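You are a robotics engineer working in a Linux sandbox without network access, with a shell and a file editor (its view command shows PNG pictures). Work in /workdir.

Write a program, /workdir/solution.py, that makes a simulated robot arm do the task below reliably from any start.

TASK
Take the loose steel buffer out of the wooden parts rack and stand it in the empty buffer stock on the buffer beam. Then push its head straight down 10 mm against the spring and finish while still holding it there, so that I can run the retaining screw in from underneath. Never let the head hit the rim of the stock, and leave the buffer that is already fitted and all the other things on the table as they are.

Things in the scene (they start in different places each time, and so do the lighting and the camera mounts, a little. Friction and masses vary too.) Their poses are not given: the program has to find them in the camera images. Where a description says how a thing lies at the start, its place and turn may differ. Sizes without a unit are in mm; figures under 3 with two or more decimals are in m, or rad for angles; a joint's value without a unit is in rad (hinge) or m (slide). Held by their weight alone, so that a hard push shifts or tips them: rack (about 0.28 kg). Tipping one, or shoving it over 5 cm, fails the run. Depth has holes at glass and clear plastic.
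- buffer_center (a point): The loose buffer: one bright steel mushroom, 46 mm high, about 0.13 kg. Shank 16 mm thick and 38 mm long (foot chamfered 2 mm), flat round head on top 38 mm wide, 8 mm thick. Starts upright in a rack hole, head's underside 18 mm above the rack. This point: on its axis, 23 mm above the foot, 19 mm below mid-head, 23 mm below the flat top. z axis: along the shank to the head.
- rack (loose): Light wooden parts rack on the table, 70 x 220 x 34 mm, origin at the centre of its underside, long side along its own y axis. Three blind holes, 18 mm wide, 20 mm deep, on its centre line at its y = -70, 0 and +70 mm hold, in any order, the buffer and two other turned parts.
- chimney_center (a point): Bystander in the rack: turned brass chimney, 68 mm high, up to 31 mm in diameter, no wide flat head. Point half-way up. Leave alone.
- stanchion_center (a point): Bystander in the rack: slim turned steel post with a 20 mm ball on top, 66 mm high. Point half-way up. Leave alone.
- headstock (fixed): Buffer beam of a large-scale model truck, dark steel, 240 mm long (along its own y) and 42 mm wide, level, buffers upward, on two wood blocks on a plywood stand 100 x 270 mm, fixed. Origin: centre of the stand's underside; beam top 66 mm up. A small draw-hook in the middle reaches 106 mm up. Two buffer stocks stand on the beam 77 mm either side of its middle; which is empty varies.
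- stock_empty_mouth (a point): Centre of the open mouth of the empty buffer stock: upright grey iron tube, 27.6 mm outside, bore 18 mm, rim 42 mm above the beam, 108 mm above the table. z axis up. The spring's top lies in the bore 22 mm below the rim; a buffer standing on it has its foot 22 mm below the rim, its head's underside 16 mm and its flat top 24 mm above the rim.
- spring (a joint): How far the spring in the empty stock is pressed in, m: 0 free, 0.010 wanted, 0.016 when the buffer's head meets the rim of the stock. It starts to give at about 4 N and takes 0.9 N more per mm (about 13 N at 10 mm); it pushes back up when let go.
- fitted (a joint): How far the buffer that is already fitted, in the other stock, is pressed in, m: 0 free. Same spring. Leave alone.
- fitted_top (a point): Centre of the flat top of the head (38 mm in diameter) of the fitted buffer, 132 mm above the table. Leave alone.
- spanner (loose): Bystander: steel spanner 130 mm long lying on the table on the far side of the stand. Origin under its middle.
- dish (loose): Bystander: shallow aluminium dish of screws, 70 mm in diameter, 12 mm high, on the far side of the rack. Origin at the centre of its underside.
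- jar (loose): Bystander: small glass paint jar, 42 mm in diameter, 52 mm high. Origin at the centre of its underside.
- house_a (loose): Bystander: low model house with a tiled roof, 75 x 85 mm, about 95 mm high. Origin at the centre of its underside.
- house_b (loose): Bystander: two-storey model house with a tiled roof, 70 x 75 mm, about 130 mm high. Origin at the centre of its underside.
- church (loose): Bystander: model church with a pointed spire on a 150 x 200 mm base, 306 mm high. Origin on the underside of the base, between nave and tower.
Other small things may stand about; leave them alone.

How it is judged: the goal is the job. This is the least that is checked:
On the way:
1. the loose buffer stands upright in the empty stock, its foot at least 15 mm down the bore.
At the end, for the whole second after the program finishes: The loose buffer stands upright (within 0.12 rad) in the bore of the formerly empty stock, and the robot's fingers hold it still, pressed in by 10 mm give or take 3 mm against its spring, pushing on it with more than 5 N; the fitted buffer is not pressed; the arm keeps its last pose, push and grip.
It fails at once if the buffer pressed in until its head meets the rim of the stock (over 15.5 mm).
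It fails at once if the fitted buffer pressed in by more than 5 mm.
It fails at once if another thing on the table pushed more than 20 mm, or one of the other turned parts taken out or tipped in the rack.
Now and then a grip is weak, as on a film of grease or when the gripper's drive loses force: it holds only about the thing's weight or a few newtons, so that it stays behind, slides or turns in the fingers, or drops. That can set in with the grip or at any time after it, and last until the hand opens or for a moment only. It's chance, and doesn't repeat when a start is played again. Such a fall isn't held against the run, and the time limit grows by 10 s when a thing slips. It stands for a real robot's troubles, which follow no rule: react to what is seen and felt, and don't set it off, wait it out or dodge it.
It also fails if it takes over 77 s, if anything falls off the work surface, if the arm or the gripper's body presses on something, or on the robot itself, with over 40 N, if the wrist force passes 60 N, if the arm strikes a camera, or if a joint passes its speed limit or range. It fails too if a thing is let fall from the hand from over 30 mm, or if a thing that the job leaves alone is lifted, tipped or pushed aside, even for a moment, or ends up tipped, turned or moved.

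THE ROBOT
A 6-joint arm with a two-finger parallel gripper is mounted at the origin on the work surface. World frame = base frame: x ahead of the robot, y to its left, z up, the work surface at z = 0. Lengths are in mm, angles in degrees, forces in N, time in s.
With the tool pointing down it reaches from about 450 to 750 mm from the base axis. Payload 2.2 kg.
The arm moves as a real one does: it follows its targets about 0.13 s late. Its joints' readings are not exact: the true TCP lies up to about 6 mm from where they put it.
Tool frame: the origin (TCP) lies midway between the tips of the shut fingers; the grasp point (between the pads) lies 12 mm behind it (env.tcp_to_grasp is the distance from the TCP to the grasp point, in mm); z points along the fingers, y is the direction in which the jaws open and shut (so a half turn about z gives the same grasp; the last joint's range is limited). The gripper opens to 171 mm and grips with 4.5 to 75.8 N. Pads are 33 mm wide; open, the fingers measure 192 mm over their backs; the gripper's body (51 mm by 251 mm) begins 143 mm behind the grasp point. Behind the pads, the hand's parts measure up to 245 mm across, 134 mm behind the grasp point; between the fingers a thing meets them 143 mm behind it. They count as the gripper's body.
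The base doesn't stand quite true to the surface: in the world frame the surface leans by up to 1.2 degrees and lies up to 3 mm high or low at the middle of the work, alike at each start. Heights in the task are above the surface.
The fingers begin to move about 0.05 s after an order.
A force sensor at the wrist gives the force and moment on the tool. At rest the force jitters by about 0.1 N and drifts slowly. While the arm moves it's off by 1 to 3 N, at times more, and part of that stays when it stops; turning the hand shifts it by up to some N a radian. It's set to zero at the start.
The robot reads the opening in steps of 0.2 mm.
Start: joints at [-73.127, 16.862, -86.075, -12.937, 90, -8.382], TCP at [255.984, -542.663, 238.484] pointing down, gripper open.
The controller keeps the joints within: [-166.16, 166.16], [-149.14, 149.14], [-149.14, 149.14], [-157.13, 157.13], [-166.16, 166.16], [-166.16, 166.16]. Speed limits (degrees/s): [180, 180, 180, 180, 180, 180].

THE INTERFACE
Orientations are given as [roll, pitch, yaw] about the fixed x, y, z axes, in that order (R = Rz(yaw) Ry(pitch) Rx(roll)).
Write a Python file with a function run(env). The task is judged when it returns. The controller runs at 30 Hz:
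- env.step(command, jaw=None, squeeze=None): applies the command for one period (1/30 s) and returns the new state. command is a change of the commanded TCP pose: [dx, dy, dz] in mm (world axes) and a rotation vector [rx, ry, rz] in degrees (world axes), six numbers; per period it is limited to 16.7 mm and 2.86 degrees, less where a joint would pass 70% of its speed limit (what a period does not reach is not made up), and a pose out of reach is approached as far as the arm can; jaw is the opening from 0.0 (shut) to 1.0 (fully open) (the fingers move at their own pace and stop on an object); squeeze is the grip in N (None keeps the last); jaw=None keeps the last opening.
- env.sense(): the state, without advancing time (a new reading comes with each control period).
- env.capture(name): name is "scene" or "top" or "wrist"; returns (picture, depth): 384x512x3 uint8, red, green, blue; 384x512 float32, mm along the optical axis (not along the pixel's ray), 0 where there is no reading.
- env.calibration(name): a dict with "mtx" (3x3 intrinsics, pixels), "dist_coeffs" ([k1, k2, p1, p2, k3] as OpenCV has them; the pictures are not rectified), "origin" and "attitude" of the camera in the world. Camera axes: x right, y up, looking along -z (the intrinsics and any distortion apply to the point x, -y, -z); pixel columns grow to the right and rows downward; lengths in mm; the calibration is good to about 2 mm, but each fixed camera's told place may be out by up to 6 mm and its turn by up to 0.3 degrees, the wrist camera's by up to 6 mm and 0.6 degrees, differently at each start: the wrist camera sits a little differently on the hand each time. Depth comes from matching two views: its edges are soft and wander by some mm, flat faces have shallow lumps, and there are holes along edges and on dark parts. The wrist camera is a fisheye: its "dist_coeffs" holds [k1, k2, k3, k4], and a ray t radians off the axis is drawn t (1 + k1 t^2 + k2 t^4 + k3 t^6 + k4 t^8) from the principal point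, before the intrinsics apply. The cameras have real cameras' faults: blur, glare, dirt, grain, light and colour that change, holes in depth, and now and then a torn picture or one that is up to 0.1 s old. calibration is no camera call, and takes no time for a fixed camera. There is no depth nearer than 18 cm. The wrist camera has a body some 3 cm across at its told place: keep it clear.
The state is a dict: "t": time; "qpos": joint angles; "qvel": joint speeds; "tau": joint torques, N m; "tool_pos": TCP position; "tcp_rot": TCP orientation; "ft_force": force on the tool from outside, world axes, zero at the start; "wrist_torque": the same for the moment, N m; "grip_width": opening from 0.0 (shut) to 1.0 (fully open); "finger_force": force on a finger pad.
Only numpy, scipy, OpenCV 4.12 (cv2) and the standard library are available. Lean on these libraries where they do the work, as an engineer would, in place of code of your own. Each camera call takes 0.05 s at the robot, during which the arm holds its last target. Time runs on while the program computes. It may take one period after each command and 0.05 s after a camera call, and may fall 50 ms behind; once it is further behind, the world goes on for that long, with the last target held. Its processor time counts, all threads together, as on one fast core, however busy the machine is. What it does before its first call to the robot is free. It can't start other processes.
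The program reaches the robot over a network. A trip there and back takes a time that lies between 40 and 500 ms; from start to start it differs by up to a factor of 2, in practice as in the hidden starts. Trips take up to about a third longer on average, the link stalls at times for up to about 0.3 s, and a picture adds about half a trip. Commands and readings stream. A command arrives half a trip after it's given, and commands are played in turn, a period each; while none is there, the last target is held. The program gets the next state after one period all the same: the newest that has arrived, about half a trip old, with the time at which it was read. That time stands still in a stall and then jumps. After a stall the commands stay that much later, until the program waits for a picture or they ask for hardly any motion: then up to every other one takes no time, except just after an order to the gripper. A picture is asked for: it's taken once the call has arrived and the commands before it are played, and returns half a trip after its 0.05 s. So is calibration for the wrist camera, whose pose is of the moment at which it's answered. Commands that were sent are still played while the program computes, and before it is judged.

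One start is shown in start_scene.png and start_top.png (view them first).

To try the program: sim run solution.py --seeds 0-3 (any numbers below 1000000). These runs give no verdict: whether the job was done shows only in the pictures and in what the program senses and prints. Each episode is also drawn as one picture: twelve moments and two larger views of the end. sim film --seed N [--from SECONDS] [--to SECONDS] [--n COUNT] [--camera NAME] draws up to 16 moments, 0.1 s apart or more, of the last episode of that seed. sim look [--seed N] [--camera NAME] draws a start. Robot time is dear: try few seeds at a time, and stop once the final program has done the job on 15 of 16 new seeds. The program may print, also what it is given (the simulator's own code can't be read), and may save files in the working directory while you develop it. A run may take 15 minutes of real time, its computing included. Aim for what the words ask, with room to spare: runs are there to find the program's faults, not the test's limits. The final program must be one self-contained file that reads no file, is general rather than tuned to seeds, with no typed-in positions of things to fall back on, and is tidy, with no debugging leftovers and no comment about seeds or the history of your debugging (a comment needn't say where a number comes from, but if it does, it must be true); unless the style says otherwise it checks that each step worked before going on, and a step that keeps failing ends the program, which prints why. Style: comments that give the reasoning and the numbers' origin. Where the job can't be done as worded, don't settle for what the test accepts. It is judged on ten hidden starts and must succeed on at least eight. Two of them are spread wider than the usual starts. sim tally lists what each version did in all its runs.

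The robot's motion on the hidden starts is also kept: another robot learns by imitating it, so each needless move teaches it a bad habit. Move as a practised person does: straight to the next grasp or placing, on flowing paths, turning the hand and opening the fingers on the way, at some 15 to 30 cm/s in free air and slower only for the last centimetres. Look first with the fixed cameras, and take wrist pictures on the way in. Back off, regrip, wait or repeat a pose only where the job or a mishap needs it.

View /workdir/start_scene.png

View /workdir/start_top.png

```bash
cd /workdir; ls -la; sim --help; sim run --help; sim look --help; sim film --help; nproc; python3 -c "import numpy, scipy, cv2; print(numpy.__version__, scipy.__version__, cv2.__version__)"
```

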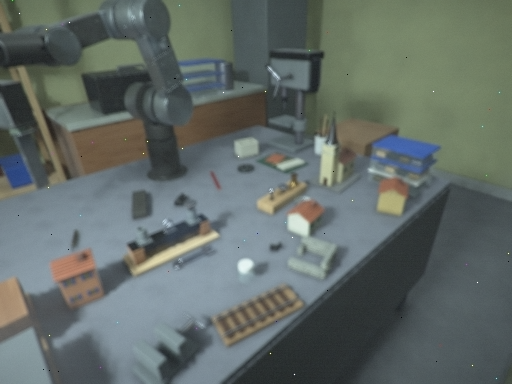

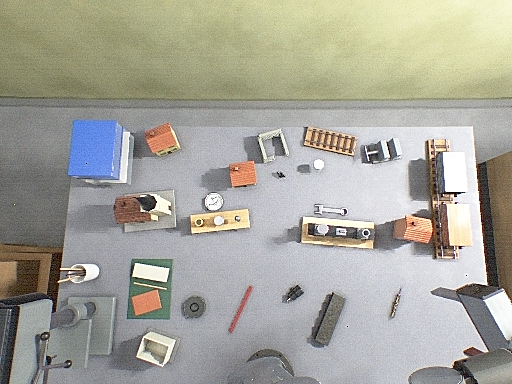

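```text
total 644
drwxr-xr-x  3 agent agent   4096 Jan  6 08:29 .
drwxr-xr-x 23 root  root    4096 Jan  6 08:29 ..
drwxr-xr-x  2 agent agent   4096 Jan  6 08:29 pics
-rw-r--r--  1 agent agent 246689 Jan  1  1970 start_scene.png
-rw-r--r--  1 agent agent 396558 Jan  1  1970 start_top.png
usage: sim [-h] {run,look,film,tally} ...

positional arguments:
  {run,look,film,tally}

options:
  -h, --help            show this help message and exit
usage: sim run [-h] [--seeds SEEDS] [--film] program

positional arguments:
  program

options:
  -h, --help     show this help message and exit
  --seeds SEEDS
  --film
usage: sim look [-h] [--seed SEED] [--camera CAMERA]

options:
  -h, --help       show this help message and exit
  --seed SEED
  --camera CAMERA
usage: sim film [-h] [--seed SEED] [--from START] [--to STOP] [--n N]
                [--camera CAMERA]

options:
  -h, --help       show this help message and exit
  --seed SEED
  --from START
  --to STOP
  --n N
  --camera CAMERA
4
2.3.5 1.16.1 4.12.0
```

```bash
cd /workdir; mkdir -p d; cat > probe.py <<'E'
import numpy as np, pickle, time, os
def run(env):
    out={}
    print(env.sense(), env.tcp_to_grasp, [a for a in dir(env) if not a.startswith('_')])
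    for n in ("top","scene","wrist"):
        c=env.calibration(n); print(n,c, env.sense()['t'])
        out[n]=(c,[env.capture(n) for _ in range(2)]); print(env.sense()['t'])
    out['s']=env.sense()
    k=len([f for f in os.listdir('d') if f.startswith('p')])
    pickle.dump(out,open('d/p%d_%d.pkl'%(k,int(abs(out['top'][0]['origin'][0])*1000)),'wb'))
E
sim run probe.py --seeds 0-1; ls d pics; sim tally
```

```text
seed 0: ran (3.33 s)
  peaks (forces smoothed over 0.04 s; joint_speed as a share of its limit): {'wrist_N': 0.32, 'joint_speed': 0.0}
  printed:
    {'t': 0.0, 'qpos': array([-73.11516099,  17.30945802, -86.65214735, -12.61759624,
            90.01257278,  -8.38279527]), 'qvel': array([-0.14662943,  0.24339808, -0.44234642,  0.21485438, -0.20689699,
            0.0033745 ]), 'tau': array([-7.08470804e-01, -4.32615871e+01,  2.76572666e+01, -6.35082559e+00,
           -7.70273208e-02,  1.09150706e-02]), 'tool_pos': array([ 254.31226674, -536.51173818,  227.64118781]), 'tcp_rot': array([-179.79158885,    1.32781443,  -64.73009813]), 'ft_force': array([0., 0., 0.]), 'wrist_torque': array([-8.12786599e-05, -1.14361671e-03,  6.91785642e-04]), 'finger_force': 0.0, 'grip_width': 0.9995449772488626} 11.5 ['MotionError', 'calibration', 'capture', 'sense', 'step', 'tcp_to_grasp']
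    top {'mtx': array([[317.2 ,   0.  , 256.7 ],
           [  0.  , 317.2 , 200.22],
           [  0.  ,   0.  ,   1.  ]]), 'dist_coeffs': array([0.0362, 0.    , 0.    , 0.    , 0.    ]), 'origin': array([ 434.18661396,   15.19052833, 1223.36228279]), 'attitude': array([ 10.10368255,   0.14693851, -90.41863664])} 0.0
    0.5333
    scene {'mtx': array([[309.784,   0.   , 262.172],
           [  0.   , 309.36 , 195.292],
           [  0.   ,   0.   ,   1.   ]]), 'dist_coeffs': array([0., 0., 0., 0., 0.]), 'origin': array([1234.24797091, -550.38838356,  638.00160661]), 'attitude': array([57.20262922, -1.03197193, 47.09361609])} 0.5333
    1.1583
    wrist {'mtx': array([[198.5376,   0.    , 255.18  ],
           [  0.    , 198.5568, 198.5688],
           [  0.    ,   0.    ,   1.    ]]), 'dist_coeffs': array([-2.252e-02,  2.300e-03, -1.790e-03, -1.000e-05]), 'origin': array([ 293.37658094, -616.32144731,  463.34778479]), 'attitude': array([ -14.9998939 ,    0.18511161, -154.76574954])} 1.3333
    1.95
seed 1: ran (3.68 s)
  peaks (forces smoothed over 0.04 s; joint_speed as a share of its limit): {'wrist_N': 0.32, 'joint_speed': 0.0}
  printed:
    {'t': 0.0, 'qpos': array([-73.11497029,  17.30963278, -86.65241329, -12.61778605,
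            90.01262664,  -8.38229088]), 'qvel': array([-0.21907117,  0.29446445, -0.42689584,  0.2540933 , -0.00531425,
            0.09477934]), 'tau': array([-7.02584859e-01, -4.32971793e+01,  2.76707004e+01, -6.34679472e+00,
           -4.70338550e-02,  2.53340261e-02]), 'tool_pos': array([ 254.31403901, -536.50981973,  227.63781752]), 'tcp_rot': array([-179.79151066,    1.32805662,  -64.73041115]), 'ft_force': array([0., 0., 0.]), 'wrist_torque': array([0.01325517, 0.00883627, 0.00499469]), 'finger_force': 0.0, 'grip_width': 0.9995449772488626} 11.5 ['MotionError', 'calibration', 'capture', 'sense', 'step', 'tcp_to_grasp']
    top {'mtx': array([[317.2 ,   0.  , 256.7 ],
           [  0.  , 317.2 , 200.22],
           [  0.  ,   0.  ,   1.  ]]), 'dist_coeffs': array([0.0362, 0.    , 0.    , 0.    , 0.    ]), 'origin': array([ 415.40427469,   25.3529365 , 1244.7833666 ]), 'attitude': array([ 10.53957281,   0.43271206, -91.15524652])} 0.0
    0.625
    scene {'mtx': array([[309.784,   0.   , 262.172],
           [  0.   , 309.36 , 195.292],
           [  0.   ,   0.   ,   1.   ]]), 'dist_coeffs': array([0., 0., 0., 0., 0.]), 'origin': array([1238.11159552, -573.90240576,  601.14900803]), 'attitude': array([59.44769396, -1.28053923, 46.00983744])} 0.625
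    1.35
    wrist {'mtx': array([[198.5376,   0.    , 255.18  ],
           [  0.    , 198.5568, 198.5688],
           [  0.    ,   0.    ,   1.    ]]), 'dist_coeffs': array([-2.252e-02,  2.300e-03, -1.790e-03, -1.000e-05]), 'origin': array([ 293.37828978, -616.32145388,  463.35096188]), 'attitude': array([ -14.99981937,    0.18496407, -154.76598745])} 1.5583
    2.275
2 run
d:
p0_434186.pkl
p1_415404.pkl

pics:
version 1, probe.py: 2 runs, on seeds 0-1; peak wrist force 0 N, highest fall 0 mm, largest shift of a thing to be left alone 0 mm
The program as it stands hasn't run.
```

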